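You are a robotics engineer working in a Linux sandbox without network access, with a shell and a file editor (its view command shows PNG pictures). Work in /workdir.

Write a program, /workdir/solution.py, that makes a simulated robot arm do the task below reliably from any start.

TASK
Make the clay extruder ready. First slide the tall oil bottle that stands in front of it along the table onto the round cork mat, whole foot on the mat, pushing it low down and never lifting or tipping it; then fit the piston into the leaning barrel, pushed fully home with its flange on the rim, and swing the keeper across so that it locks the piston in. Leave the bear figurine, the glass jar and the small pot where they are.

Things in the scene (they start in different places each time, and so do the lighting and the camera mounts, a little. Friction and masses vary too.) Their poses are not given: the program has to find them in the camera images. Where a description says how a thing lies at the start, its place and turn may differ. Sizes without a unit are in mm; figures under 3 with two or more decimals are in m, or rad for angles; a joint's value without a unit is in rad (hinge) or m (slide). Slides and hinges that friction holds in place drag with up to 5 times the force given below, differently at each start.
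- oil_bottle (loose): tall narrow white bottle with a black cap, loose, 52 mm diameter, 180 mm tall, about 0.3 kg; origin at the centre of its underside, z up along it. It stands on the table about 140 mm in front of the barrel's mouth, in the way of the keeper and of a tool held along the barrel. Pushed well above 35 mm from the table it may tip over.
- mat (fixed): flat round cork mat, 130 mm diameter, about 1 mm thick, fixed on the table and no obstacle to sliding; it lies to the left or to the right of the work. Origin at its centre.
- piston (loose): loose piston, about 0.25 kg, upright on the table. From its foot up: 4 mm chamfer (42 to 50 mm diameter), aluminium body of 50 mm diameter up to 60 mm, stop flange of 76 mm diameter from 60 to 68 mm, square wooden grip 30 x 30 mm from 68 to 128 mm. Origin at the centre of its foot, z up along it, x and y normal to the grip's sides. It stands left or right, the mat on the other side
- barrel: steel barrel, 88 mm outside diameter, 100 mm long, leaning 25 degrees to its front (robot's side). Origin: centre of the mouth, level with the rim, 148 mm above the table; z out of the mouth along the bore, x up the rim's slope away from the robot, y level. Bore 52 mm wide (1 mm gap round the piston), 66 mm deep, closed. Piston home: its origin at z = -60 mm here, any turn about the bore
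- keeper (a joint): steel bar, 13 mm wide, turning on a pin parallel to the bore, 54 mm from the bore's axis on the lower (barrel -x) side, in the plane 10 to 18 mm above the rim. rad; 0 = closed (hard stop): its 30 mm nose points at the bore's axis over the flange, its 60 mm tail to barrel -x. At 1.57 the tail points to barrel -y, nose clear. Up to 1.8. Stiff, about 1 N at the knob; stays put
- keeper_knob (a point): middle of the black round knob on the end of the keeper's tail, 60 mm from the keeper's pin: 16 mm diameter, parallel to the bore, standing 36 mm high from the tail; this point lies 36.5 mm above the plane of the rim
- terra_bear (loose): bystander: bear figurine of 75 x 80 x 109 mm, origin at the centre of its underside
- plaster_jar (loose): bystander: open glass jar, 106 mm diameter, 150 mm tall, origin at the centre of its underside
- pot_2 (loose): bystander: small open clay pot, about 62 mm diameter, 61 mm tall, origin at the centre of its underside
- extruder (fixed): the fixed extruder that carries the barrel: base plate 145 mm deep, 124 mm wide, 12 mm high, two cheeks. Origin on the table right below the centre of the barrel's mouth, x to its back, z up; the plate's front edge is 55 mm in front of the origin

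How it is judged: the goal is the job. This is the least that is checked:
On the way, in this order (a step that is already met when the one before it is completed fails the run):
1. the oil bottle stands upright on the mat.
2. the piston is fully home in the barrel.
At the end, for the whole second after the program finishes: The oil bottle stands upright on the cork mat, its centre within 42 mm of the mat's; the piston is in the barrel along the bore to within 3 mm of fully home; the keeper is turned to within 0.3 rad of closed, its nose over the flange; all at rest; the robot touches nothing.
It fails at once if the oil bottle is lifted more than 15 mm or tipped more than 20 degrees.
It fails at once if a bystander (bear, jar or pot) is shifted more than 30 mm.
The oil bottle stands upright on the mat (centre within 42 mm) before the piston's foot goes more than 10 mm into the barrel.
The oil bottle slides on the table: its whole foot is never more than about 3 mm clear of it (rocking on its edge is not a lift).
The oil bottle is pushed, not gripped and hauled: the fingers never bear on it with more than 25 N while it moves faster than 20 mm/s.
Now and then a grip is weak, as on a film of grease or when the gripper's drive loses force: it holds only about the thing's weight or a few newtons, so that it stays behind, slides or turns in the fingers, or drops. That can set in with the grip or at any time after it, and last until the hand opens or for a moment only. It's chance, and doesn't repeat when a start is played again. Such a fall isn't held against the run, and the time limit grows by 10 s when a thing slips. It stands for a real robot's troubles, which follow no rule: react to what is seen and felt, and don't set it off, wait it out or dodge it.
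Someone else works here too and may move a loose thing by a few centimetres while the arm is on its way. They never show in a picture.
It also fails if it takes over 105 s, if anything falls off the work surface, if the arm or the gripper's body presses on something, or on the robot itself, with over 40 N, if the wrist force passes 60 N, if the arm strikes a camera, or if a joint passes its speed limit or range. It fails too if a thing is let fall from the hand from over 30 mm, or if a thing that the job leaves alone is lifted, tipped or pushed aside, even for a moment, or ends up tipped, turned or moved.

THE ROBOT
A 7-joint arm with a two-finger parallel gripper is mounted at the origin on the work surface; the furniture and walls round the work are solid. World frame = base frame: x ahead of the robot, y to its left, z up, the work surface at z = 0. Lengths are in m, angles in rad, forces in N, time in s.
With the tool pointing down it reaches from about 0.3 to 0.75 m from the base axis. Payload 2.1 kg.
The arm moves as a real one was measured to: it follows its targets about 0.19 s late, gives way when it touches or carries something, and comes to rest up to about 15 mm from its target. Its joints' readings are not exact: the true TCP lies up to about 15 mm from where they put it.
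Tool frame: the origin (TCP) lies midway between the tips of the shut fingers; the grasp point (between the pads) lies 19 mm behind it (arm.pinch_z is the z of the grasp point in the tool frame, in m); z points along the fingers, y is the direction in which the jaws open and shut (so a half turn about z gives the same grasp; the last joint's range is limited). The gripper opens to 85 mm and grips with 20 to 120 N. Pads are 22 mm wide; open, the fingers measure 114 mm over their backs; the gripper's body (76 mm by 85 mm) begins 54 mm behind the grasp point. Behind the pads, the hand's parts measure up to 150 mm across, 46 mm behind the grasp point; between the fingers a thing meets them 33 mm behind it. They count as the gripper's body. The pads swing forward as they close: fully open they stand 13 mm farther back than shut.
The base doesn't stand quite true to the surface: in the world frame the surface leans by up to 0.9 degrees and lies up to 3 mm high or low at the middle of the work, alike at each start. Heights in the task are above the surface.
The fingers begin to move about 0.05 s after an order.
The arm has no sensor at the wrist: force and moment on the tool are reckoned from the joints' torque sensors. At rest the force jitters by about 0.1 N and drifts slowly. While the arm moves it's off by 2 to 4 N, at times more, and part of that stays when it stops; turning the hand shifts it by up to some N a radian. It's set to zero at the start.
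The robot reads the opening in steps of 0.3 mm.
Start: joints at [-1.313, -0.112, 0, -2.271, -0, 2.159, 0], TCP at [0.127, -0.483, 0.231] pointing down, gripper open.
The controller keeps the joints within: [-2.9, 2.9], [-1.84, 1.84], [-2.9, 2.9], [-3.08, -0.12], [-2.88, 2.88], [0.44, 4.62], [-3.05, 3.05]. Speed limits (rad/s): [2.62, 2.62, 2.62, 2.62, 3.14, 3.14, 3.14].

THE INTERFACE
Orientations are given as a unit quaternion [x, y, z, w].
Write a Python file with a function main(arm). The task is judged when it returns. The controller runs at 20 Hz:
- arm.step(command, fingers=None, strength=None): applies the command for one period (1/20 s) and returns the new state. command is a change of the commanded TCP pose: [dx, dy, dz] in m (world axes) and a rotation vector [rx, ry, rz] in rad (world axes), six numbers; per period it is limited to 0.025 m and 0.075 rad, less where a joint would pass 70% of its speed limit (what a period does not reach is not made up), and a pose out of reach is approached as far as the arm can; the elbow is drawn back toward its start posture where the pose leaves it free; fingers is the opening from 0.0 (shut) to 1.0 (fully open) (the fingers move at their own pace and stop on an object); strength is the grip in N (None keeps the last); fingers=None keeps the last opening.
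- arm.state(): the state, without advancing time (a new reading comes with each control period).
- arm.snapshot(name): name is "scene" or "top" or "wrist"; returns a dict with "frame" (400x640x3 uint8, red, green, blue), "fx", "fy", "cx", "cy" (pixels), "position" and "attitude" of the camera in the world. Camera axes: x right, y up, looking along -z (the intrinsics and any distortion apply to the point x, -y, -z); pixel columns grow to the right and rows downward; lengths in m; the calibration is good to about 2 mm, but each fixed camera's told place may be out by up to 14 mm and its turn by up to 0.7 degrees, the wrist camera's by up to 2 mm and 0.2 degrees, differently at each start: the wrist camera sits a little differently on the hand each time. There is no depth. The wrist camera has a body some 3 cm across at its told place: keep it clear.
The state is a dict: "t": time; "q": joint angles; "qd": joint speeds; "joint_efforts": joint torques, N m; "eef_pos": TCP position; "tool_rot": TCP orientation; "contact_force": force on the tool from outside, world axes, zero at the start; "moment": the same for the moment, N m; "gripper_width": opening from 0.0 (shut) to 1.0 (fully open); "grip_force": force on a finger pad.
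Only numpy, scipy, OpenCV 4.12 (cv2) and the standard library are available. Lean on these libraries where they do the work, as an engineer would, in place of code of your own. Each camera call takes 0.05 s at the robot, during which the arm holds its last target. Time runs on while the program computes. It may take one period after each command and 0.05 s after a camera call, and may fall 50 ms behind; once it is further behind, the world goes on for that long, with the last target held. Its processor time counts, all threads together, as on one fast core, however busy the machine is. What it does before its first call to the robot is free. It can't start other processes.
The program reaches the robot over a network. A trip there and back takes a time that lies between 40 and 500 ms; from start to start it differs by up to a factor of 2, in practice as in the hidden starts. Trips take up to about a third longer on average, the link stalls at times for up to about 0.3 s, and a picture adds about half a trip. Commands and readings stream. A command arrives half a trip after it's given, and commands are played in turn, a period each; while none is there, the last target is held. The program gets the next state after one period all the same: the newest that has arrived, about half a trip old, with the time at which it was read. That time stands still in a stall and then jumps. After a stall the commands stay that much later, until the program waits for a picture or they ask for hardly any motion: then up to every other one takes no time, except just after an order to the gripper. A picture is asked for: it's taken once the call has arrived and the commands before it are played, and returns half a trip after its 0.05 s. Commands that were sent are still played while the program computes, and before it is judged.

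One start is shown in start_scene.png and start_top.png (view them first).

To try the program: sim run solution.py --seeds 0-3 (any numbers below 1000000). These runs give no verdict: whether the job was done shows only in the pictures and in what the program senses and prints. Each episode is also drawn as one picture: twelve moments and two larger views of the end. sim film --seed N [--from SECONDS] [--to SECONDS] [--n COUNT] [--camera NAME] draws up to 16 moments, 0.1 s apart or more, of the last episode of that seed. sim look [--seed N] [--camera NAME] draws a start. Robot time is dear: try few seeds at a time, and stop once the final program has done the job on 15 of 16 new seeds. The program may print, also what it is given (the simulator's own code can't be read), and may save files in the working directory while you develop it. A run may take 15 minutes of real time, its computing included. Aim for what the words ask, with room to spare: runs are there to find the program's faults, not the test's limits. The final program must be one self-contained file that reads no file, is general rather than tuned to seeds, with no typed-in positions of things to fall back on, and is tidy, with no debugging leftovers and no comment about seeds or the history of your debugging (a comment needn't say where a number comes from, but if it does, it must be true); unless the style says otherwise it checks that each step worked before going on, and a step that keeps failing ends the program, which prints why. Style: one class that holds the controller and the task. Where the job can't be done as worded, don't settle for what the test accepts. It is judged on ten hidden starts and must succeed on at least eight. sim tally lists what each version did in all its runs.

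View /workdir/start_scene.png

View /workdir/start_top.png

```bash
cd /workdir; ls -la; sim --help; sim run --help; sim look --help; sim film --help; nproc; python3 -V
```

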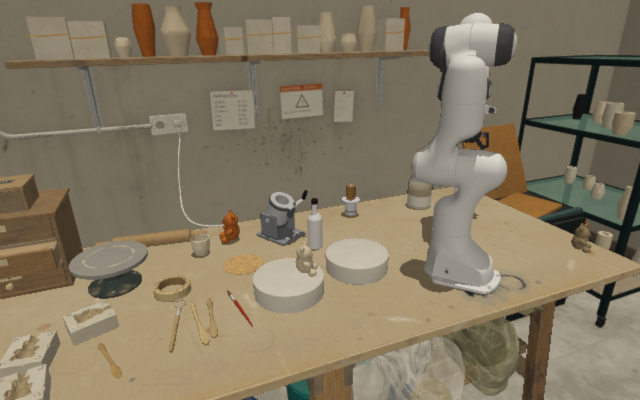

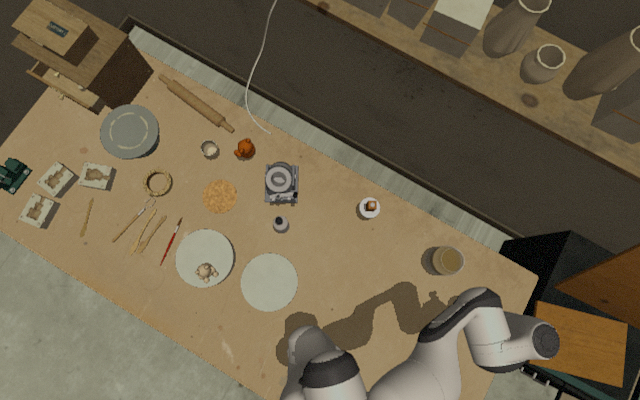

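```text
total 740
drwxr-xr-x  3 agent agent   4096 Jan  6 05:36 .
drwxr-xr-x 23 root  root    4096 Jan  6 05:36 ..
drwxr-xr-x  2 agent agent   4096 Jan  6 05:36 pics
-rw-r--r--  1 agent agent 303467 Jan  1  1970 start_scene.png
-rw-r--r--  1 agent agent 434788 Jan  1  1970 start_top.png
usage: sim [-h] {run,look,film,tally} ...

positional arguments:
  {run,look,film,tally}

options:
  -h, --help            show this help message and exit
usage: sim run [-h] [--seeds SEEDS] [--film] program

positional arguments:
  program

options:
  -h, --help     show this help message and exit
  --seeds SEEDS
  --film
usage: sim look [-h] [--seed SEED] [--camera CAMERA]

options:
  -h, --help       show this help message and exit
  --seed SEED
  --camera CAMERA
usage: sim film [-h] [--seed SEED] [--from START] [--to STOP] [--n N]
                [--camera CAMERA]

options:
  -h, --help       show this help message and exit
  --seed SEED
  --from START
  --to STOP
  --n N
  --camera CAMERA
4
Python 3.13.15
```

```bash
cd /workdir; for s in 1 2 3; do sim look --seed $s; done; sim look --seed 1 --camera wrist; ls pics; sim tally
```

```text
picture: /workdir/pics/look_1.png
picture: /workdir/pics/look_2.png
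picture: /workdir/pics/look_3.png
picture: /workdir/pics/look_4.png
look_1.png
look_2.png
look_3.png
look_4.png
no runs yet
```

View /workdir/pics/look_1.png

View /workdir/pics/look_2.png

View /workdir/pics/look_4.png

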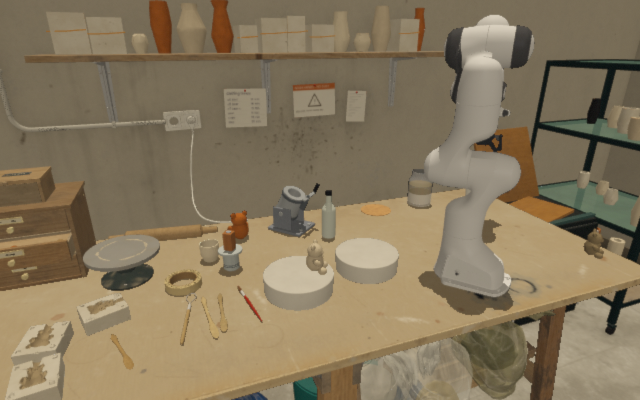

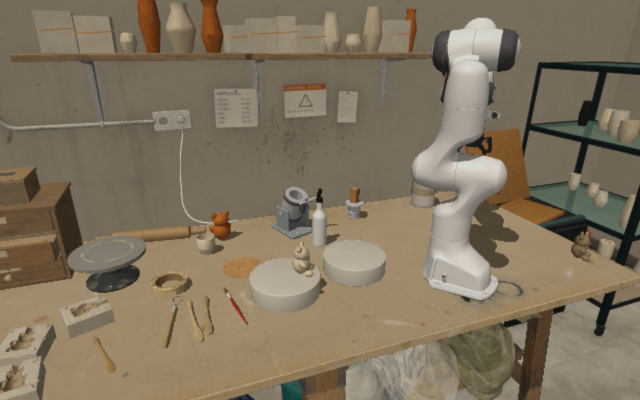

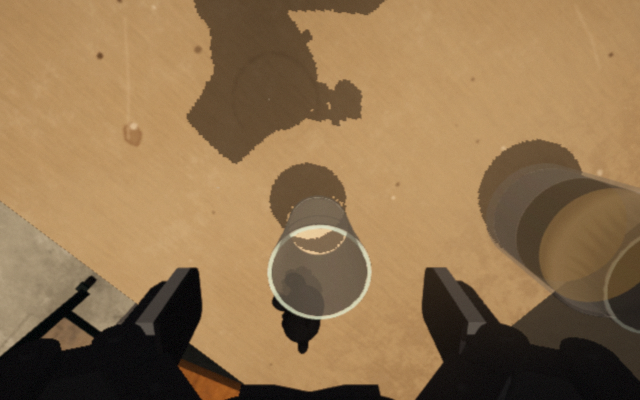

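```bash
cd /workdir; mkdir -p data; cat > probe0.py <<'E'
import numpy as np, pickle, os, time
def main(arm):
    out={}
    out['state']=arm.state()
    for n in ('scene','top','wrist'):
        out[n]=arm.snapshot(n)
        print(n,{k:v for k,v in out[n].items() if k!='frame'}, arm.state()['t'])
    print(out['state'], arm.pinch_z, [a for a in dir(arm) if not a.startswith('_')])
    i=len([f for f in os.listdir('data') if f.startswith('p0_')])
    pickle.dump(out,open(f'data/p0_{i}_{int(time.time()*1000)%100000}.pkl','wb'))
E
sim run probe0.py --seeds 0-5; ls data
```

```text
seed 0: ran (2.46 s)
  peaks (forces smoothed over 0.04 s; joint_speed as a share of its limit): {'wrist_N': 0.06, 'joint_speed': 0.0}
  printed:
    scene {'fx': 399.43965790093074, 'fy': 399.43965790093074, 'cx': 318.5154297002788, 'cy': 200.5591619313151, 'position': array([-0.38934706,  1.0806927 ,  0.66702732]), 'attitude': array([-0.19818002,  0.52536458,  0.78541612, -0.26045778])} 0.2667
    top {'fx': 380.7161796383441, 'fy': 380.7161796383441, 'cx': 318.2169160183993, 'cy': 194.0225542627905, 'position': array([0.27459794, 0.01791584, 1.40983184]), 'attitude': array([-0.07340076,  0.07026857,  0.70470574, -0.7021855 ])} 0.675
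    wrist {'fx': 377.6911341996776, 'fy': 377.6911341996776, 'cx': 315.0414228182635, 'cy': 199.78567720043122, 'position': array([ 0.10965349, -0.4113096 ,  0.37368049]), 'attitude': array([-0.14502725, -0.01881956,  0.12746338,  0.98100255])} 1.0583
    {'t': 0.0, 'q': array([-1.31301151e+00, -1.11676957e-01,  2.19882911e-05, -2.27134261e+00,
           -1.66901697e-07,  2.15907596e+00,  2.16331067e-05]), 'qd': array([-0.00233194, -0.00121138, -0.00176933, -0.00020864,  0.00149701,
            0.00297375,  0.00014257]), 'joint_efforts': array([ -0.3790379 , -26.74385779,  -0.44021564,  22.86036381,
             0.65252173,   2.38493301,   0.0546246 ]), 'eef_pos': array([ 0.12741587, -0.48323305,  0.23109662]), 'tool_rot': array([ 7.92129845e-01, -6.10352540e-01, -2.34348947e-04, -1.78928316e-04]), 'contact_force': array([0., 0., 0.]), 'moment': array([-0.00365334, -0.00236311, -0.0054952 ]), 'grip_force': 0.0, 'gripper_width': 1.0005737704918034} -0.0187 ['PlanningError', 'pinch_z', 'snapshot', 'state', 'step']
seed 1: ran (2.02 s)
  peaks (forces smoothed over 0.04 s; joint_speed as a share of its limit): {'wrist_N': 0.06, 'joint_speed': 0.0}
  printed:
    scene {'fx': 399.43965790093074, 'fy': 399.43965790093074, 'cx': 318.5154297002788, 'cy': 200.5591619313151, 'position': array([-0.36966309,  1.10144564,  0.66238143]), 'attitude': array([-0.20101013,  0.52539591,  0.77846891, -0.27846044])} 0.175
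    top {'fx': 380.7161796383441, 'fy': 380.7161796383441, 'cx': 318.2169160183993, 'cy': 194.0225542627905, 'position': array([0.26459761, 0.01031604, 1.39883808]), 'attitude': array([-0.06583256,  0.06105813,  0.71107264, -0.69736195])} 0.4167
    wrist {'fx': 377.6911341996776, 'fy': 377.6911341996776, 'cx': 315.0414228182635, 'cy': 199.78567720043122, 'position': array([ 0.10965336, -0.41130969,  0.37367841]), 'attitude': array([-0.14502726, -0.0188196 ,  0.12746317,  0.98100258])} 0.6583
    {'t': 0.0, 'q': array([-1.31299768e+00, -1.11664276e-01,  2.69199009e-06, -2.27135638e+00,
            3.74175417e-06,  2.15911256e+00, -5.71584859e-06]), 'qd': array([-0.00199198, -0.000348  ,  0.00266611,  0.00180255,  0.00178883,
            0.00120909,  0.00080861]), 'joint_efforts': array([ -0.37161975, -26.68865973,  -0.41367991,  22.92607094,
             0.70169147,   2.40613294,   0.05376035]), 'eef_pos': array([ 0.127415  , -0.4832365 ,  0.23108726]), 'tool_rot': array([ 7.92135900e-01, -6.10344682e-01, -2.28679499e-04, -1.77975422e-04]), 'contact_force': array([0., 0., 0.]), 'moment': array([ 0.00542272, -0.01240693,  0.00367072]), 'grip_force': 0.0, 'gripper_width': 1.0005737704918034} -0.0187 ['PlanningError', 'pinch_z', 'snapshot', 'state', 'step']
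seed 2: ran (2.44 s)
  peaks (forces smoothed over 0.04 s; joint_speed as a share of its limit): {'wrist_N': 0.06, 'joint_speed': 0.0}
  printed:
    scene {'fx': 399.43965790093074, 'fy': 399.43965790093074, 'cx': 318.5154297002788, 'cy': 200.5591619313151, 'position': array([-0.39658251,  1.0868344 ,  0.66764971]), 'attitude': array([-0.19553534,  0.5244867 ,  0.7808159 , -0.27749983])} 0.2583
    top {'fx': 380.7161796383441, 'fy': 380.7161796383441, 'cx': 318.2169160183993, 'cy': 194.0225542627905, 'position': array([ 2.57475944e-01, -1.27956568e-03,  1.43649592e+00]), 'attitude': array([-0.07648067,  0.06645925,  0.7145702 , -0.69218734])} 0.625
    wrist {'fx': 377.6911341996776, 'fy': 377.6911341996776, 'cx': 315.0414228182635, 'cy': 199.78567720043122, 'position': array([ 0.10965185, -0.41130755,  0.37367548]), 'attitude': array([-0.14502726, -0.01881958,  0.12746324,  0.98100257])} 1.0083
    {'t': 0.0, 'q': array([-1.31297905e+00, -1.11663803e-01,  1.15911004e-05, -2.27134390e+00,
           -1.13120823e-05,  2.15912366e+00,  3.50538522e-06]), 'qd': array([ 1.44207968e-03,  5.79570036e-04,  1.54924793e-03, -1.90349481e-03,
            1.50184493e-03,  2.28703787e-05,  8.99761911e-05]), 'joint_efforts': array([-3.80033691e-01, -2.67393253e+01, -4.96177792e-01,  2.28597617e+01,
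            6.67643835e-01,  2.38867923e+00, -5.08083936e-03]), 'eef_pos': array([ 0.12742762, -0.48324183,  0.23109365]), 'tool_rot': array([ 7.92144022e-01, -6.10334147e-01, -2.23653197e-04, -1.65567184e-04]), 'contact_force': array([0., 0., 0.]), 'moment': array([ 0.00136569,  0.00712491, -0.00388049]), 'grip_force': 0.0, 'gripper_width': 1.0005737704918034} -0.0187 ['PlanningError', 'pinch_z', 'snapshot', 'state', 'step']
seed 3: ran (2.13 s)
  peaks (forces smoothed over 0.04 s; joint_speed as a share of its limit): {'wrist_N': 0.06, 'joint_speed': 0.0}
  printed:
    scene {'fx': 399.43965790093074, 'fy': 399.43965790093074, 'cx': 318.5154297002788, 'cy': 200.5591619313151, 'position': array([-0.38447984,  1.10028509,  0.6727111 ]), 'attitude': array([-0.19222151,  0.53271404,  0.77232655, -0.28771226])} 0.2083
    top {'fx': 380.7161796383441, 'fy': 380.7161796383441, 'cx': 318.2169160183993, 'cy': 194.0225542627905, 'position': array([ 2.71867523e-01, -1.16415699e-03,  1.42988051e+00]), 'attitude': array([-0.06798108,  0.0637455 ,  0.70846188, -0.69956905])} 0.4833
    wrist {'fx': 377.6911341996776, 'fy': 377.6911341996776, 'cx': 315.0414228182635, 'cy': 199.78567720043122, 'position': array([ 0.10965287, -0.4113088 ,  0.37367916]), 'attitude': array([-0.14502718, -0.01881962,  0.12746324,  0.98100258])} 0.7583
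    {'t': 0.0, 'q': array([-1.31299247e+00, -1.11666293e-01, -2.22876522e-06, -2.27134547e+00,
            2.23642849e-05,  2.15910527e+00,  7.86844370e-06]), 'qd': array([ 0.00022856,  0.0010384 , -0.00030275, -0.00136221,  0.00037552,
           -0.0019701 , -0.0002132 ]), 'joint_efforts': array([ -0.32399326, -26.71575381,  -0.46735949,  22.80935194,
             0.66620879,   2.42071757,   0.06528042]), 'eef_pos': array([ 0.12741924, -0.48323828,  0.23109257]), 'tool_rot': array([ 7.92128696e-01, -6.10354034e-01, -2.21554641e-04, -1.82605849e-04]), 'contact_force': array([0., 0., 0.]), 'moment': array([-0.00360905, -0.00501724, -0.00767223]), 'grip_force': 0.0, 'gripper_width': 1.0005737704918034} -0.0187 ['PlanningError', 'pinch_z', 'snapshot', 'state', 'step']
seed 4: ran (2.45 s)
  peaks (forces smoothed over 0.04 s; joint_speed as a share of its limit): {'wrist_N': 0.06, 'joint_speed': 0.0}
  printed:
    scene {'fx': 399.43965790093074, 'fy': 399.43965790093074, 'cx': 318.5154297002788, 'cy': 200.5591619313151, 'position': array([-0.37904457,  1.10855052,  0.69114158]), 'attitude': array([-0.19054406,  0.52483184,  0.78040152, -0.28145685])} 0.2583
    top {'fx': 380.7161796383441, 'fy': 380.7161796383441, 'cx': 318.2169160183993, 'cy': 194.0225542627905, 'position': array([0.26850249, 0.00740603, 1.39196194]), 'attitude': array([-0.07293247,  0.07204152,  0.71669304, -0.68981299])} 0.6583
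    wrist {'fx': 377.6911341996776, 'fy': 377.6911341996776, 'cx': 315.0414228182635, 'cy': 199.78567720043122, 'position': array([ 0.10965396, -0.41131053,  0.37367835]), 'attitude': array([-0.14502729, -0.01881956,  0.12746325,  0.98100256])} 1.0417
    {'t': 0.0, 'q': array([-1.31299441e+00, -1.11663694e-01,  7.68389417e-06, -2.27133438e+00,
            6.62805280e-06,  2.15910433e+00, -2.21576564e-05]), 'qd': array([-0.0006793 , -0.00128093, -0.00091126,  0.00033965,  0.00126716,
           -0.00102126, -0.00021922]), 'joint_efforts': array([-3.60224905e-01, -2.67839974e+01, -4.87530654e-01,  2.28698844e+01,
            6.41098498e-01,  2.46134637e+00, -1.84525650e-02]), 'eef_pos': array([ 0.12742121, -0.48324209,  0.23109621]), 'tool_rot': array([ 7.92142939e-01, -6.10335550e-01, -2.22892457e-04, -1.74682089e-04]), 'contact_force': array([0., 0., 0.]), 'moment': array([ 0.01425053, -0.01023532,  0.01530343]), 'grip_force': 0.0, 'gripper_width': 1.0005737704918034} -0.0187 ['PlanningError', 'pinch_z', 'snapshot', 'state', 'step']
seed 5: ran (2.0 s)
  peaks (forces smoothed over 0.04 s; joint_speed as a share of its limit): {'wrist_N': 0.06, 'joint_speed': 0.0}
  printed:
    scene {'fx': 399.43965790093074, 'fy': 399.43965790093074, 'cx': 318.5154297002788, 'cy': 200.5591619313151, 'position': array([-0.37860629,  1.11342185,  0.66529429]), 'attitude': array([-0.20495554,  0.53535434,  0.77130566, -0.2765439 ])} 0.1667
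    top {'fx': 380.7161796383441, 'fy': 380.7161796383441, 'cx': 318.2169160183993, 'cy': 194.0225542627905, 'position': array([0.24508752, 0.00593164, 1.42406124]), 'attitude': array([-0.07697256,  0.0729699 ,  0.71850014, -0.6873923 ])} 0.4
    wrist {'fx': 377.6911341996776, 'fy': 377.6911341996776, 'cx': 315.0414228182635, 'cy': 199.78567720043122, 'position': array([ 0.10965187, -0.41130742,  0.3736769 ]), 'attitude': array([-0.14502734, -0.01881954,  0.12746329,  0.98100255])} 0.6417
    {'t': 0.0, 'q': array([-1.31299143e+00, -1.11678365e-01,  4.08609175e-06, -2.27136657e+00,
            9.25652604e-06,  2.15908694e+00, -2.63484393e-05]), 'qd': array([-0.00114742, -0.00230933,  0.00086299, -0.00024488,  0.00140027,
           -0.00348769, -0.00156712]), 'joint_efforts': array([ -0.33720193, -26.79740402,  -0.43694075,  22.7839446 ,
             0.63113788,   2.37497088,   0.0771501 ]), 'eef_pos': array([ 0.12741708, -0.48322553,  0.23108743]), 'tool_rot': array([ 7.92143589e-01, -6.10334698e-01, -2.35928974e-04, -1.86360826e-04]), 'contact_force': array([0., 0., 0.]), 'moment': array([-0.00120433,  0.00322362,  0.00516749]), 'grip_force': 0.0, 'gripper_width': 1.0005737704918034} -0.0187 ['PlanningError', 'pinch_z', 'snapshot', 'state', 'step']
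6 run
p0_0_56274.pkl
p0_1_56447.pkl
p0_2_56487.pkl
p0_3_57181.pkl
p0_4_60904.pkl
p0_5_61172.pkl
```

```bash
cd /workdir; cat > util.py <<'E'
import numpy as np, cv2, pickle, glob
from scipy.spatial.transform import Rotation as R
def proj(s,P):
    p=(np.asarray(P,float)-s['position'])@R.from_quat(s['attitude']).as_matrix()
    return np.stack([s['cx']+s['fx']*p[...,0]/-p[...,2], s['cy']-s['fy']*p[...,1]/-p[...,2]],-1)
def back(s,uv,z):
    uv=np.asarray(uv,float)
    d=np.stack([(uv[...,0]-s['cx'])/s['fx'],-(uv[...,1]-s['cy'])/s['fy'],-np.ones(uv.shape[:-1])],-1)@R.from_quat(s['attitude']).as_matrix().T
    return s['position']+d*((z-s['position'][2])/d[...,2])[...,None]
def ortho(s,z=0,x0=0.1,x1=0.9,y0=-0.65,y1=0.6,res=0.0014):
    X,Y=np.meshgrid(np.arange(x1,x0,-res),np.arange(y1,y0,-res),indexing='ij')
    uv=proj(s,np.stack([X,Y,X*0+z],-1)).astype(np.float32)
    im=cv2.remap(s['frame'],uv[...,0],uv[...,1],cv2.INTER_CUBIC)
    for x in np.arange(0.1,0.9,0.1):
        for y in np.arange(-0.6,0.6,0.1):
            cv2.drawMarker(im,(int((y1-y)/res),int((x1-x)/res)),(0,0,255) if abs(y)>.01 else (255,0,0),cv2.MARKER_CROSS,5)
    return im
def save(n,im): cv2.imwrite(n,im[...,::-1])
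E
python3 -c "
from util import *
D=[pickle.load(open(f,'rb')) for f in sorted(glob.glob('data/p0_*'))]
ims=[ortho(d['top']) for d in D]
save('a.png',np.vstack([np.hstack(ims[i:i+2]) for i in (0,2,4)]))
ims=[cv2.resize(d['scene']['frame'][160:320,180:450],None,fx=3.3,fy=3.3,interpolation=cv2.INTER_CUBIC) for d in D]
save('b.png',np.vstack([np.hstack(ims[i:i+2]) for i in (0,2,4)]))
d=D[0];T=R.from_quat(d['state']['tool_rot']);print(T.inv().apply(d['wrist']['position']-d['state']['eef_pos']),(T.inv()*R.from_quat(d['wrist']['attitude'])).as_matrix(),T.as_matrix())
"
```

View /workdir/a.png

View /workdir/b.png

```text
[-0.07416089 -0.00116412 -0.1425482 ] [[-6.03398714e-04 -9.57057802e-01 -2.89896532e-01]
 [-9.99999817e-01  5.92065744e-04  1.26795114e-04]
 [ 5.02875526e-05  2.89896556e-01 -9.57057984e-01]] [[ 2.54958633e-01 -9.66951951e-01 -1.45037777e-04]
 [-9.66951788e-01 -2.54958674e-01  5.61108076e-04]
 [-5.79543187e-04 -2.81481034e-06 -9.99999832e-01]]
```

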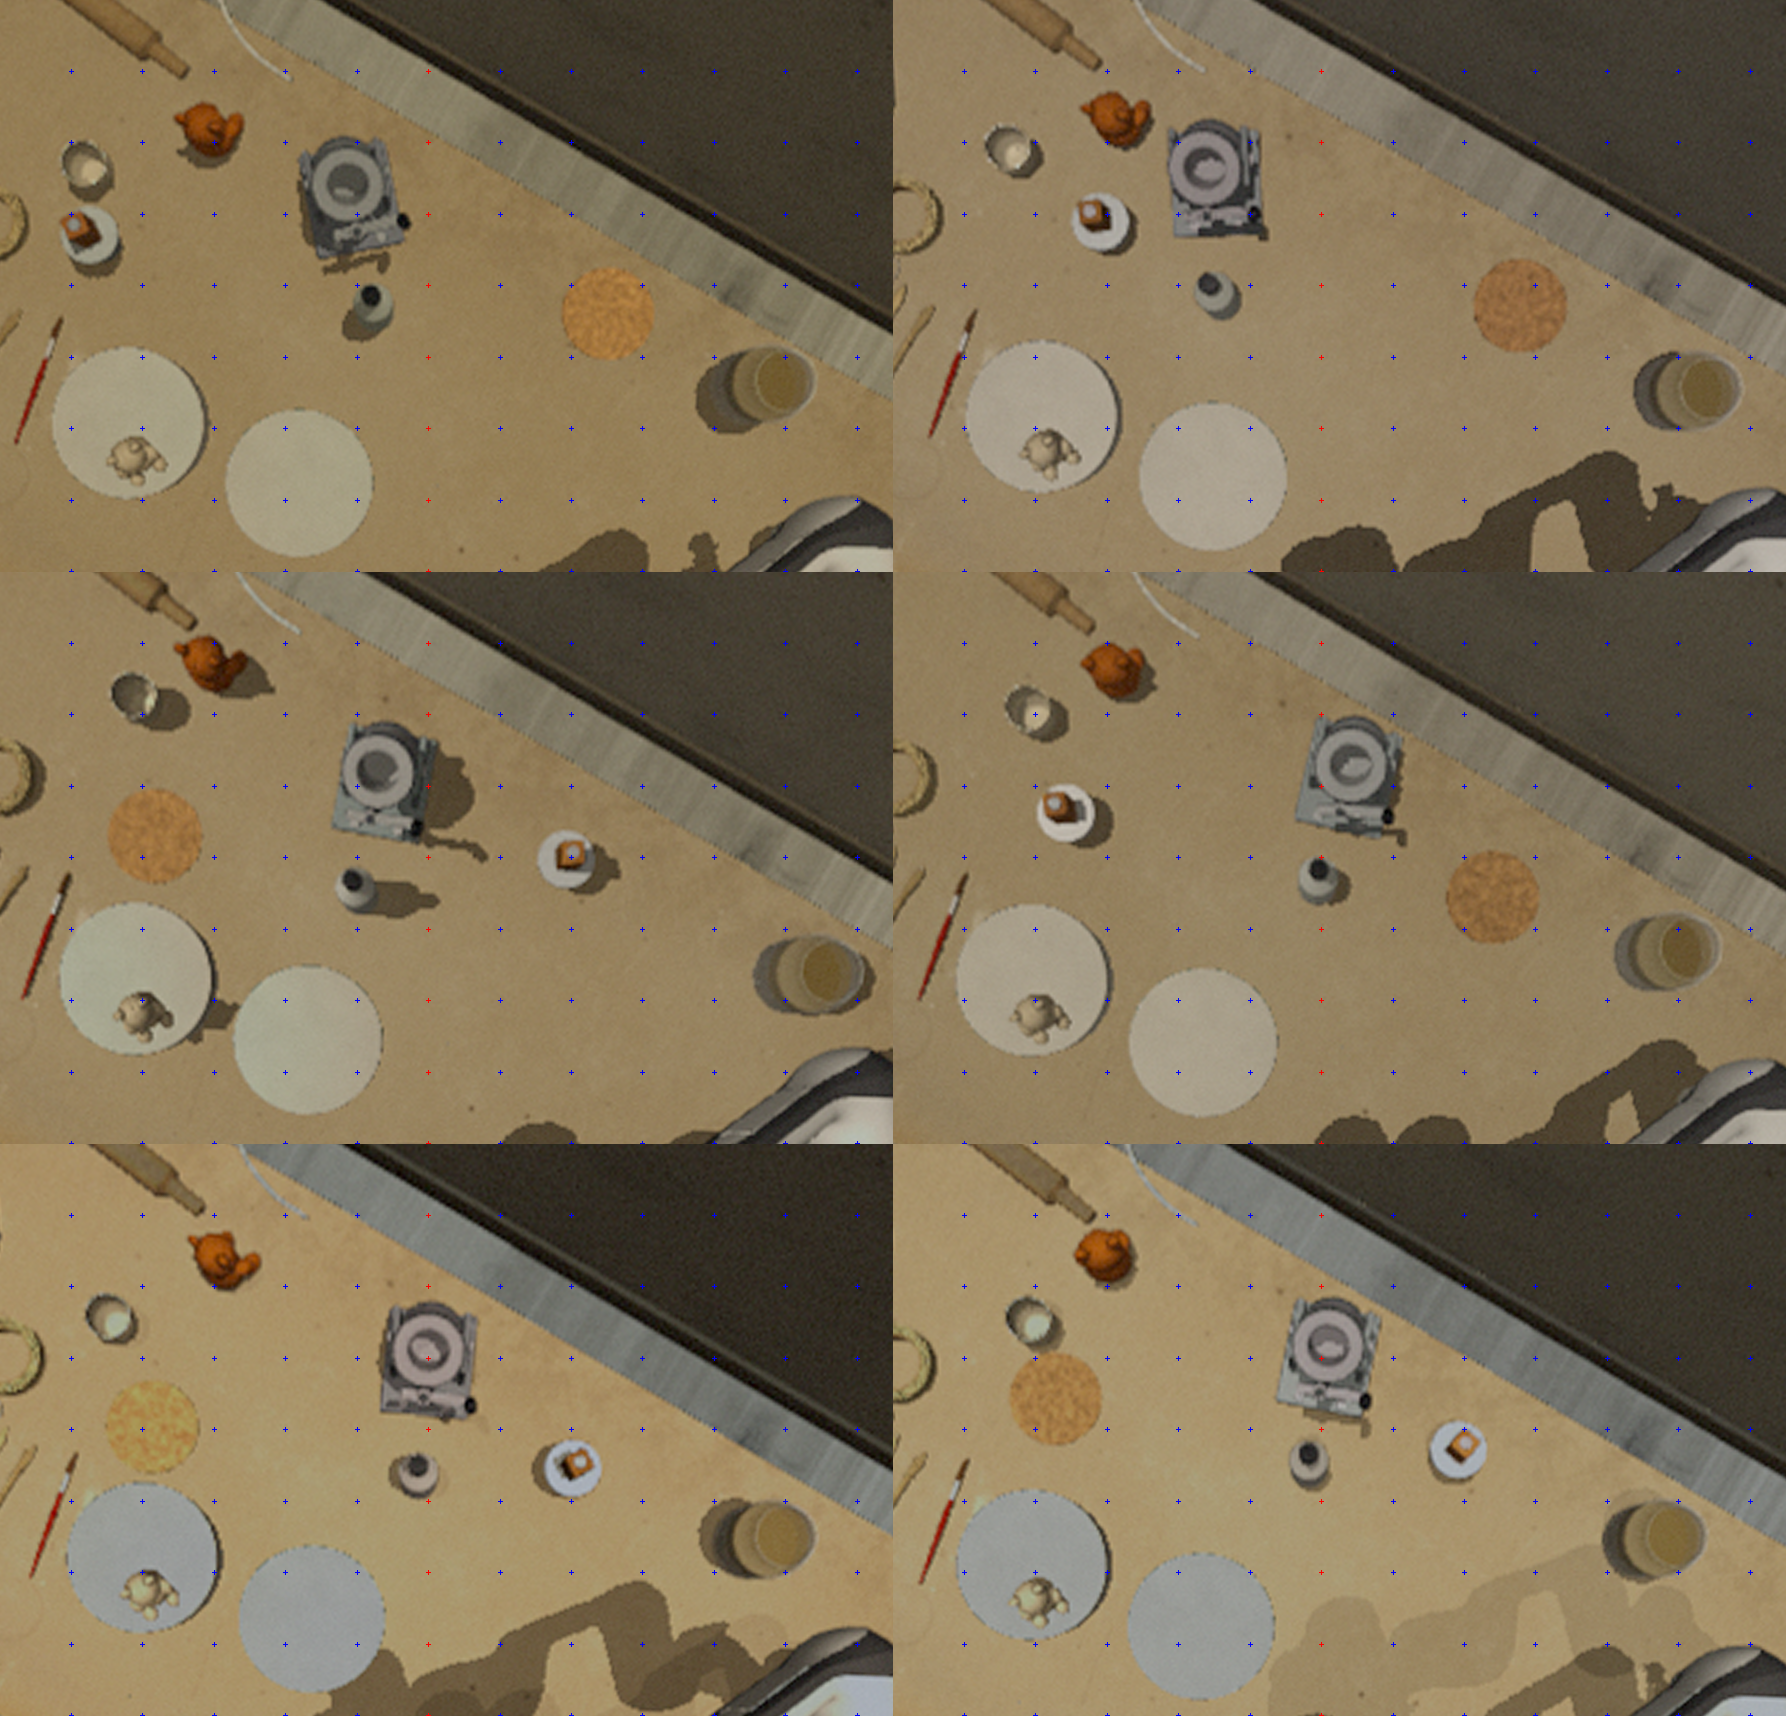

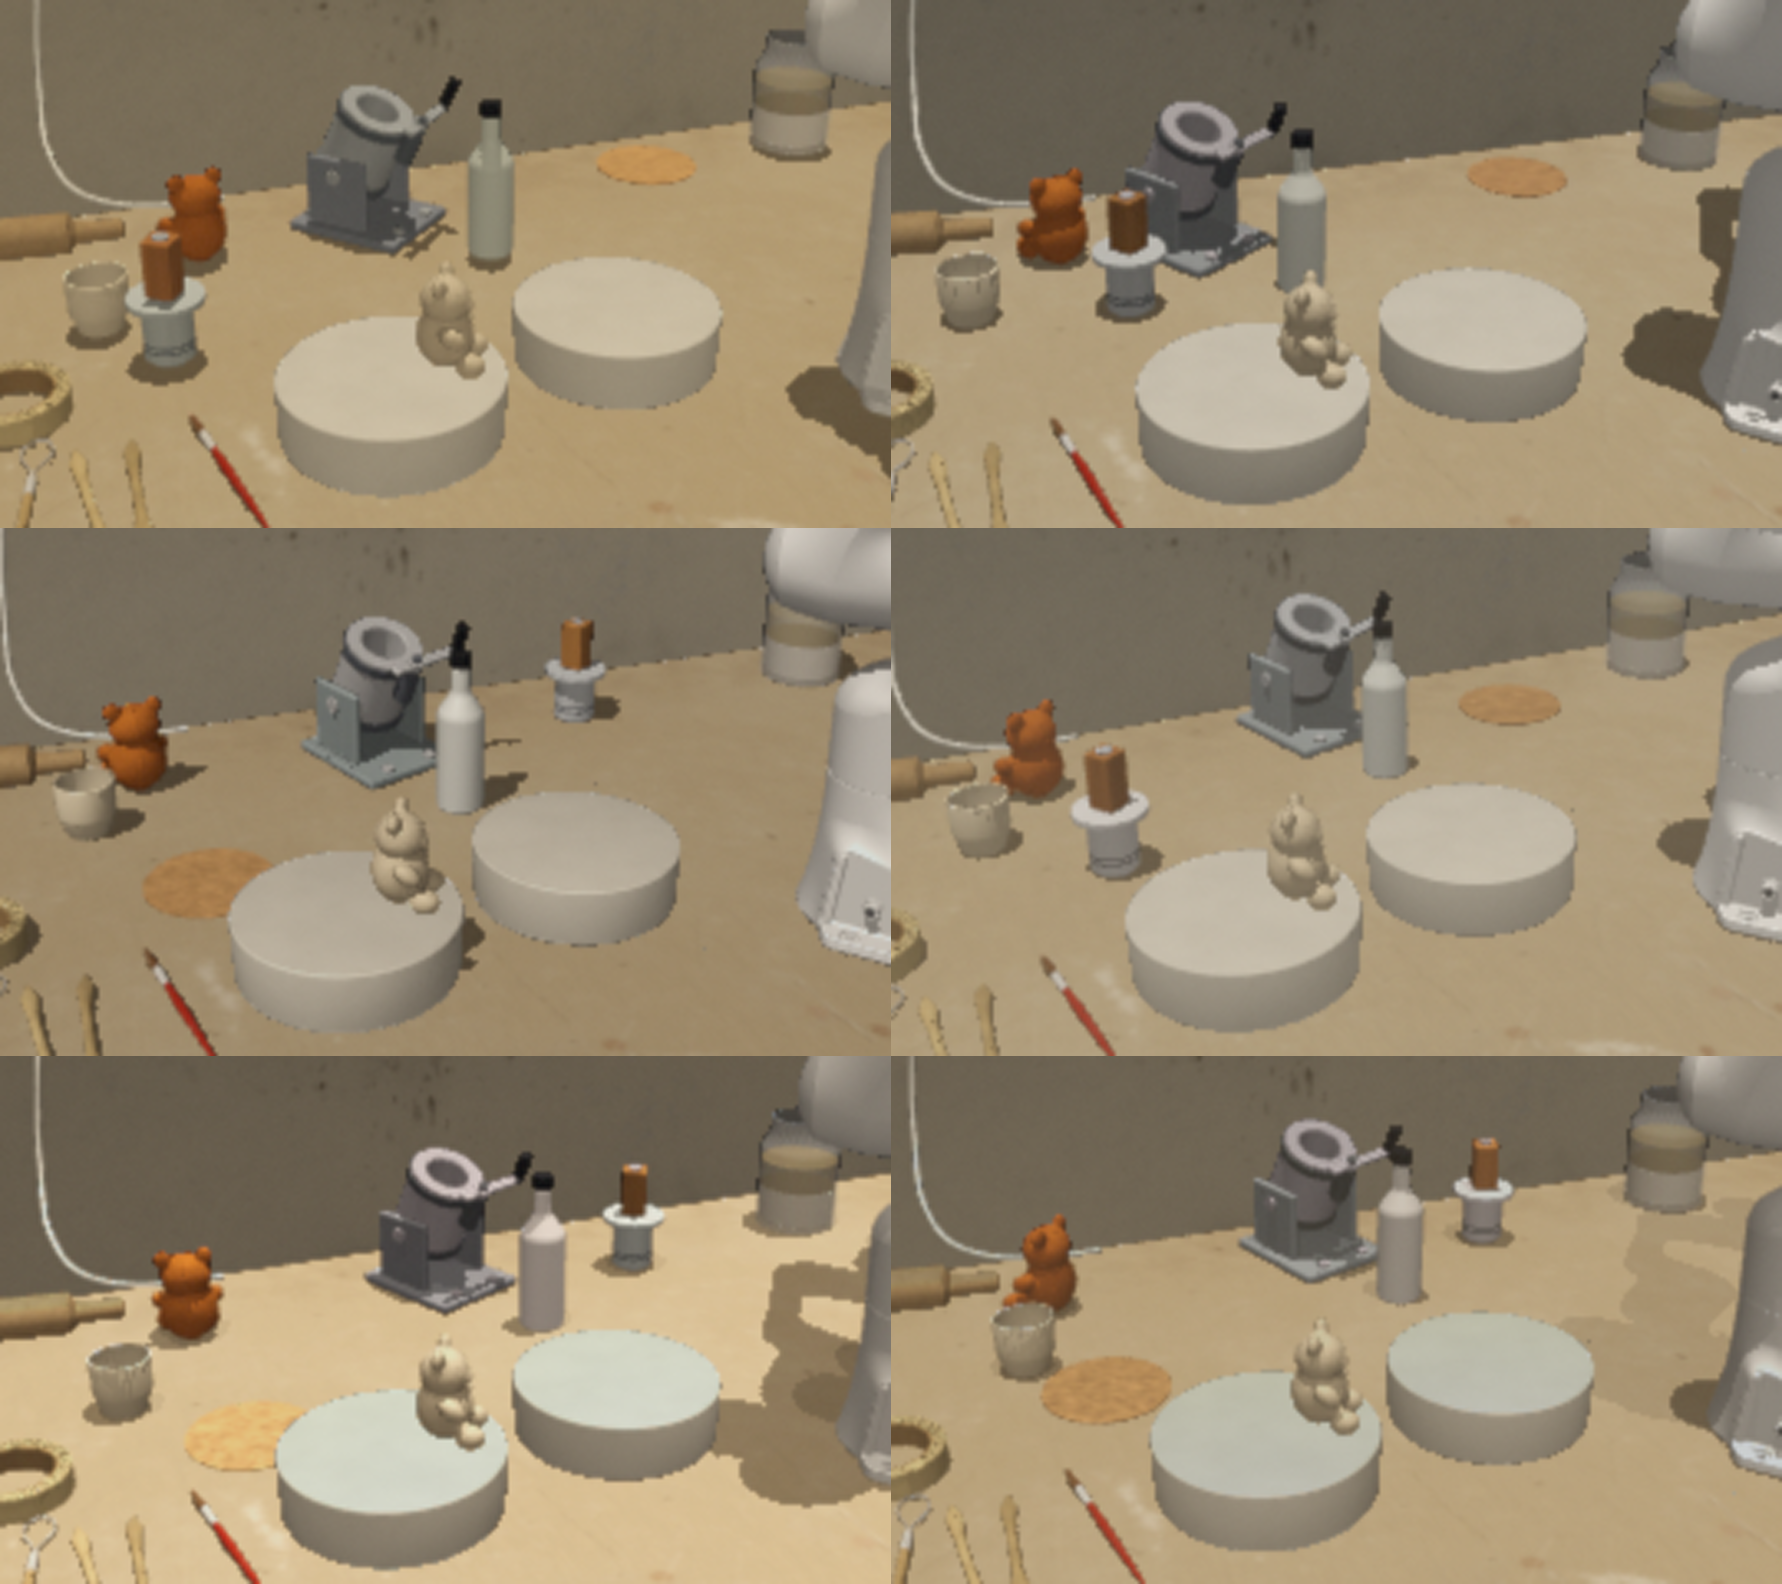

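```bash
cd /workdir; python3 -c "
from util import *
import matplotlib; print('mpl')
" ; python3 -c "
from util import *
D=[pickle.load(open(f,'rb')) for f in sorted(glob.glob('data/p0_*'))]
ims=[]
for d in D:
  s=dict(d['top']); f=s['frame'].astype(np.float32)+4
  c=np.log(f[...,0]/f[...,2]); 
  uv=proj(s,np.array([[x,y,0] for x in np.arange(.3,.6,.02) for y in np.arange(-.3,.4,.02)])).astype(int)
  m=np.median(c[uv[:,1],uv[:,0]]); print(m,np.median(f[uv[:,1],uv[:,0]],0))
  s['frame']=cv2.applyColorMap(np.clip(128+(c-m)*200,0,255).astype(np.uint8),cv2.COLORMAP_TURBO)[...,::-1].copy()
  ims.append(ortho(s))
save('a.png',np.vstack([np.hstack(ims[i:i+2]) for i in (0,2,4)]))
"
```

View /workdir/a.png

```text
0.5195784 [153. 130.  90.]
0.4086347 [155. 135. 103.]
0.4519851 [156. 135.  99.]
0.4287607 [151. 132.  98.]
0.45525578 [173. 153. 110.]
0.4201067 [173. 153. 114.]
Traceback (most recent call last):
  File "<string>", line 3, in <module>
    import matplotlib; print('mpl')
    ^^^^^^^^^^^^^^^^^
ModuleNotFoundError: No module named 'matplotlib'
```

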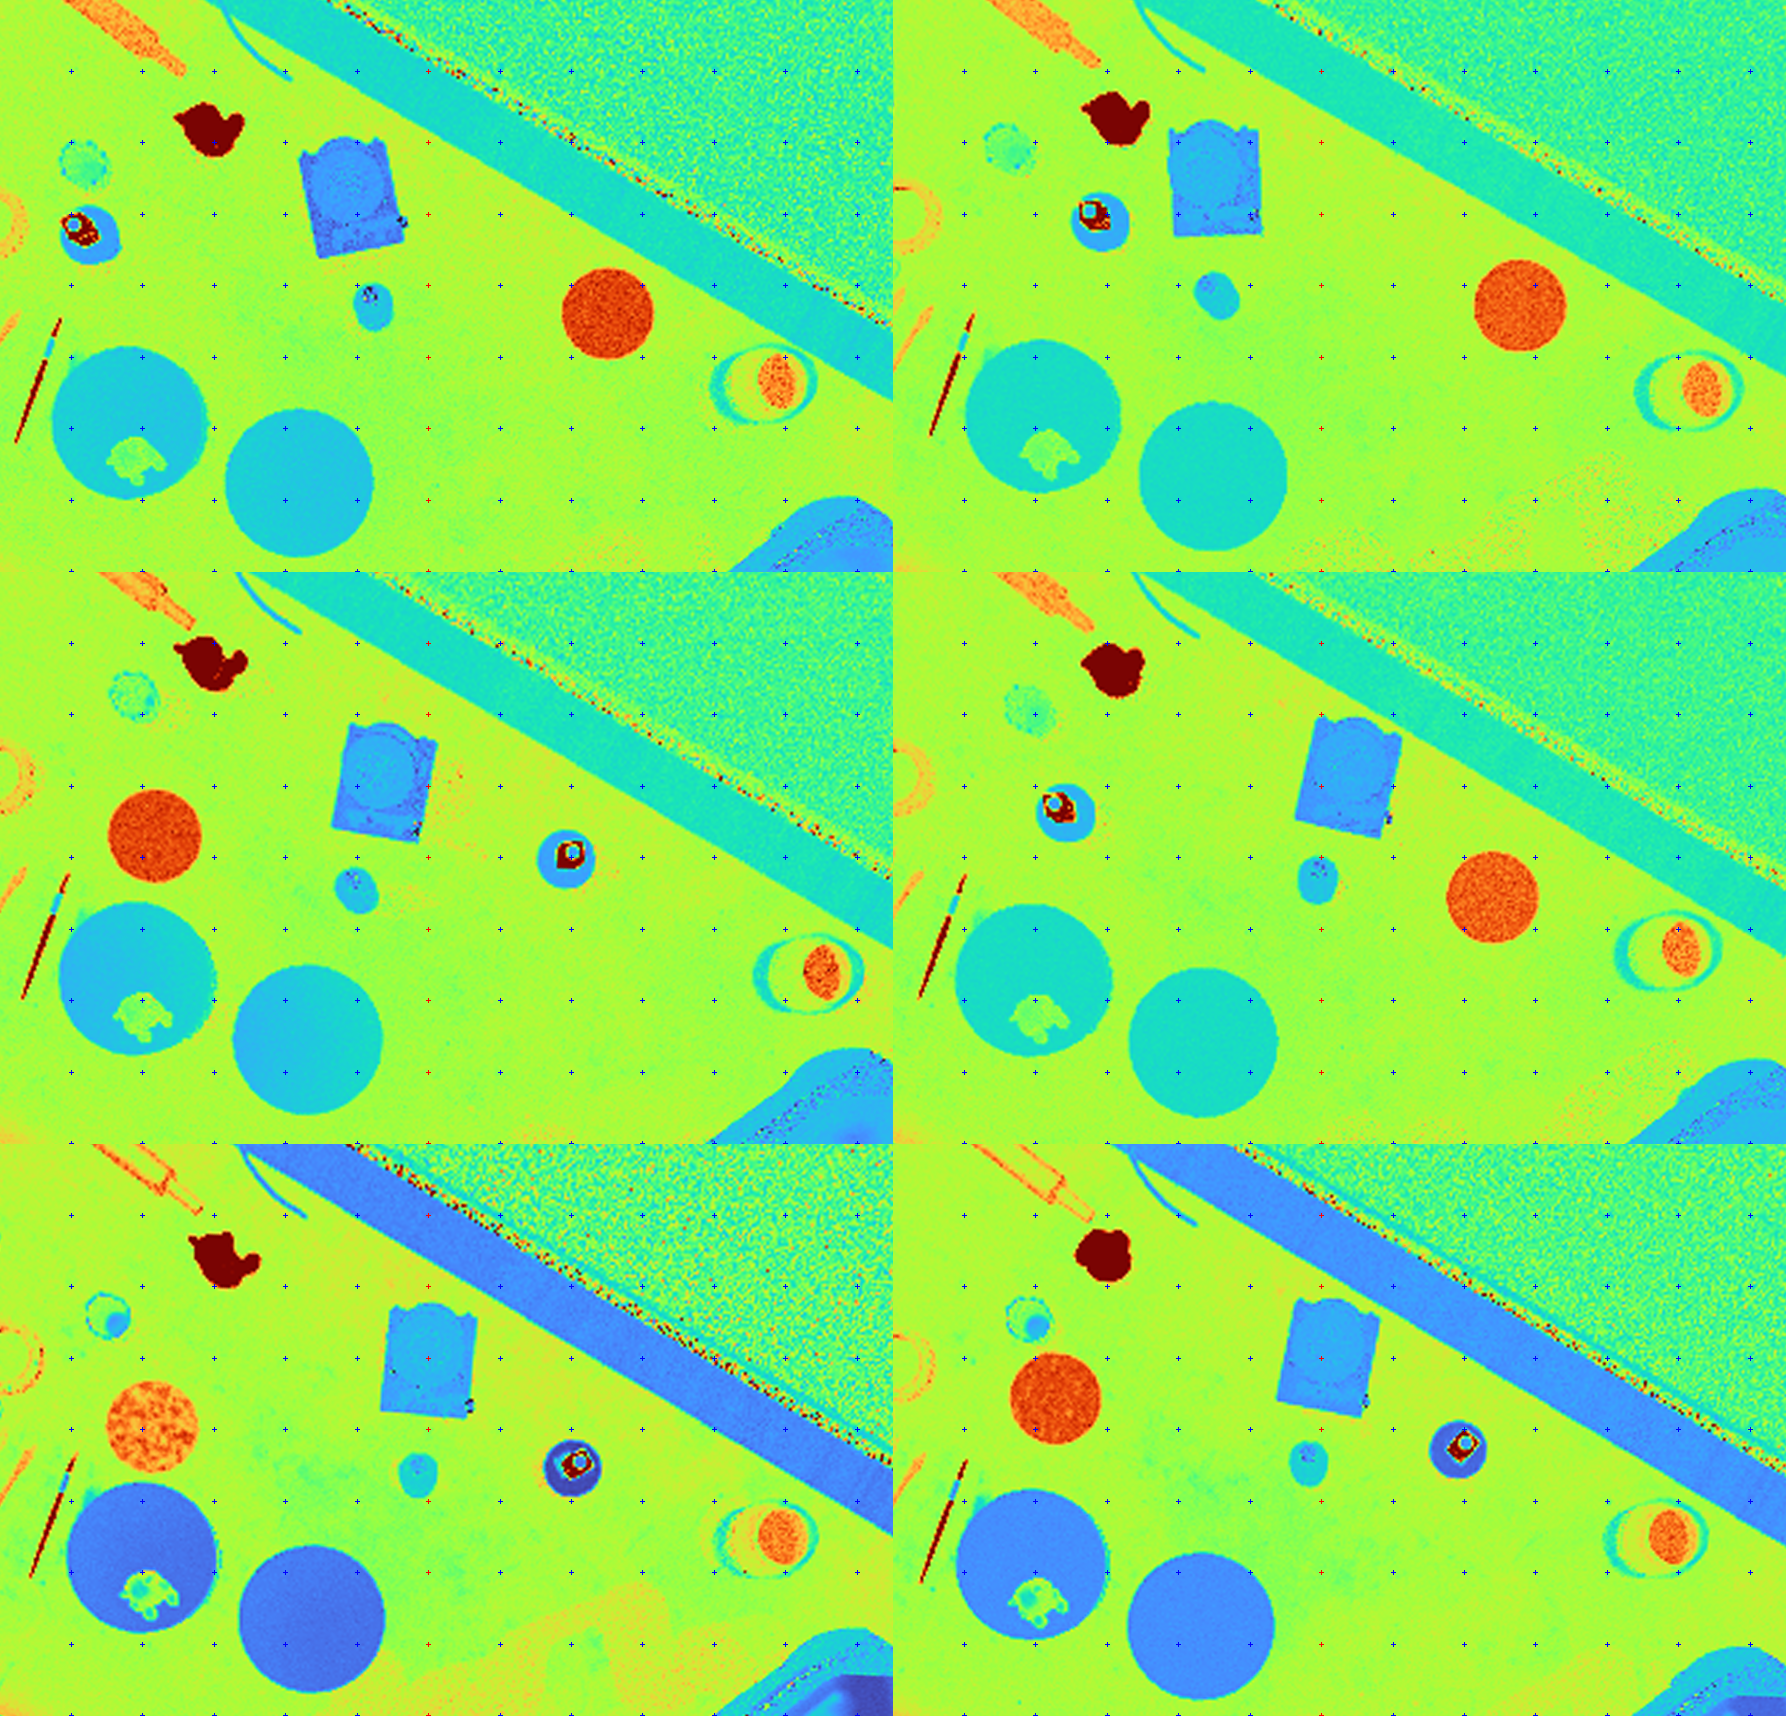

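```bash
cd /workdir; cat > kin.py <<'E'
import numpy as np
from scipy.spatial.transform import Rotation as R, Slerp
DH=[(0,.333,0),(0,0,-np.pi/2),(0,.316,np.pi/2),(.0825,0,np.pi/2),(-.0825,.384,-np.pi/2),(0,0,np.pi/2),(.088,0,np.pi/2)]
Q0=np.array([-1.313,-0.11167,0,-2.27135,0,2.1591,0])
def frames(q):
    T=np.eye(4);F=[]
    for (a,d,al),t in zip(DH,q):
        c,s,ca,sa=np.cos(t),np.sin(t),np.cos(al),np.sin(al)
        T=T@np.array([[c,-s,0,a],[s*ca,c*ca,-sa,-d*sa],[s*sa,c*sa,ca,d*ca],[0,0,0,1]]);F.append(T)
    return F
L=frames(Q0)[-1][2,3]-0.23109
def fk(q):
    T=frames(q)[-1]; return T[:3,3]+L*T[:3,2],T[:3,:3]
def jac(q):
    F=frames(q);p,_=fk(q)
    return np.array([np.r_[np.cross(T[:3,2],p-T[:3,3]),T[:3,2]] for T in F]).T
def go(q,p1,R1,n=60):
    p0,R0=fk(q);S=Slerp([0,1],R.from_matrix([R0,R1]));Q=[]
    for s in np.r_[np.linspace(0,1,n),np.ones(10)]:
        for _ in range(2):
            p,Rm=fk(q);J=jac(q);Ji=np.linalg.pinv(J)
            q=q+Ji@np.r_[p0+s*(p1-p0)-p,(S(s)*R.from_matrix(Rm).inv()).as_rotvec()]+(np.eye(7)-Ji@J)@(Q0-q)*.03
        Q.append(q)
    return q,np.array(Q)
def tool(head,tilt,spin=0):
    # x axis heading 'head'; fingers lean toward heading
    return (R.from_euler('z',head)*R.from_euler('y',-tilt)*R.from_euler('x',np.pi)*R.from_euler('z',spin)).as_matrix()
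if __name__=='__main__':
    np.set_printoptions(precision=2,suppress=True)
    print(L,fk(Q0))
    for sgn in (1,-1):
      for tilt in (.7,.87):
        q,_=go(Q0,np.array([.4,-.2,.35]),tool(0,0))
        q,_=go(q,np.array([.45,-sgn*.05,.3]),tool(-sgn*1.57,0))
        T=tool(sgn*1.57,tilt,np.pi)
        q,_=go(q,np.array([.45,-sgn*.05,.02]),T);print(sgn,tilt,q,[F[:3,3] for F in frames(q)[3:]])
        q,_=go(q,np.array([.5,sgn*.36,.02]),T);print(q,[F[:3,3] for F in frames(q)[3:]])
    q,_=go(Q0,np.array([.4,-.2,.35]),tool(0,0))
    for sp in (0,1.57,0,-1.57):
        q,_=go(q,np.array([.58,.05,.18]),tool(0,.436,sp));print(sp,q)
E
python3 kin.py
```

```text
0.28040185784685556 (array([ 0.13, -0.48,  0.23]), array([[ 0.25, -0.97, -0.  ],
       [-0.97, -0.25,  0.  ],
       [-0.  ,  0.  , -1.  ]]))
1 0.7 [-0.86  0.44  0.45 -2.31  0.62  2.3   0.65] [array([ 0.16, -0.13,  0.59]), array([ 0.4 , -0.18,  0.28]), array([ 0.4 , -0.18,  0.28]), array([ 0.45, -0.23,  0.23])]
[-0.2   0.66  0.72 -2.16  0.91  2.84  1.06] [array([0.25, 0.  , 0.55]), array([0.42, 0.21, 0.26]), array([0.42, 0.21, 0.26]), array([0.5 , 0.18, 0.23])]
1 0.87 [-0.91  0.54  0.43 -2.22  0.65  2.15  0.57] [array([ 0.17, -0.16,  0.57]), array([ 0.4 , -0.22,  0.26]), array([ 0.4 , -0.22,  0.26]), array([ 0.45, -0.26,  0.2 ])]
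[-0.34  0.75  0.79 -2.14  1.1   2.77  0.78] [array([ 0.26, -0.03,  0.53]), array([0.44, 0.19, 0.25]), array([0.44, 0.19, 0.25]), array([0.5 , 0.15, 0.2 ])]
-1 0.7 [-0.17  0.48  0.58 -2.26 -1.03  2.01 -0.39] [array([0.21, 0.01, 0.58]), array([0.42, 0.17, 0.29]), array([0.42, 0.17, 0.29]), array([0.45, 0.23, 0.23])]
[-0.67  0.53  0.21 -2.11 -1.44  2.43 -0.83] [array([ 0.19, -0.13,  0.56]), array([ 0.44, -0.23,  0.27]), array([ 0.44, -0.23,  0.27]), array([ 0.5 , -0.18,  0.23])]
-1 0.87 [-0.03  0.57  0.53 -2.17 -1.06  1.82 -0.32] [array([0.23, 0.03, 0.56]), array([0.42, 0.21, 0.26]), array([0.42, 0.21, 0.26]), array([0.45, 0.26, 0.2 ])]
[-0.57  0.56  0.18 -2.11 -1.59  2.28 -0.64] [array([ 0.21, -0.12,  0.56]), array([ 0.45, -0.19,  0.25]), array([ 0.45, -0.19,  0.25]), array([ 0.5 , -0.15,  0.2 ])]
0 [-0.63  0.    0.71 -2.47 -0.15  2.91  0.22]
1.57 [-0.61  0.    0.69 -2.47 -0.15  2.91  1.79]
0 [-0.62  0.    0.7  -2.47 -0.15  2.91  0.22]
-1.57 [-0.62  0.    0.7  -2.47 -0.15  2.91 -1.35]
```

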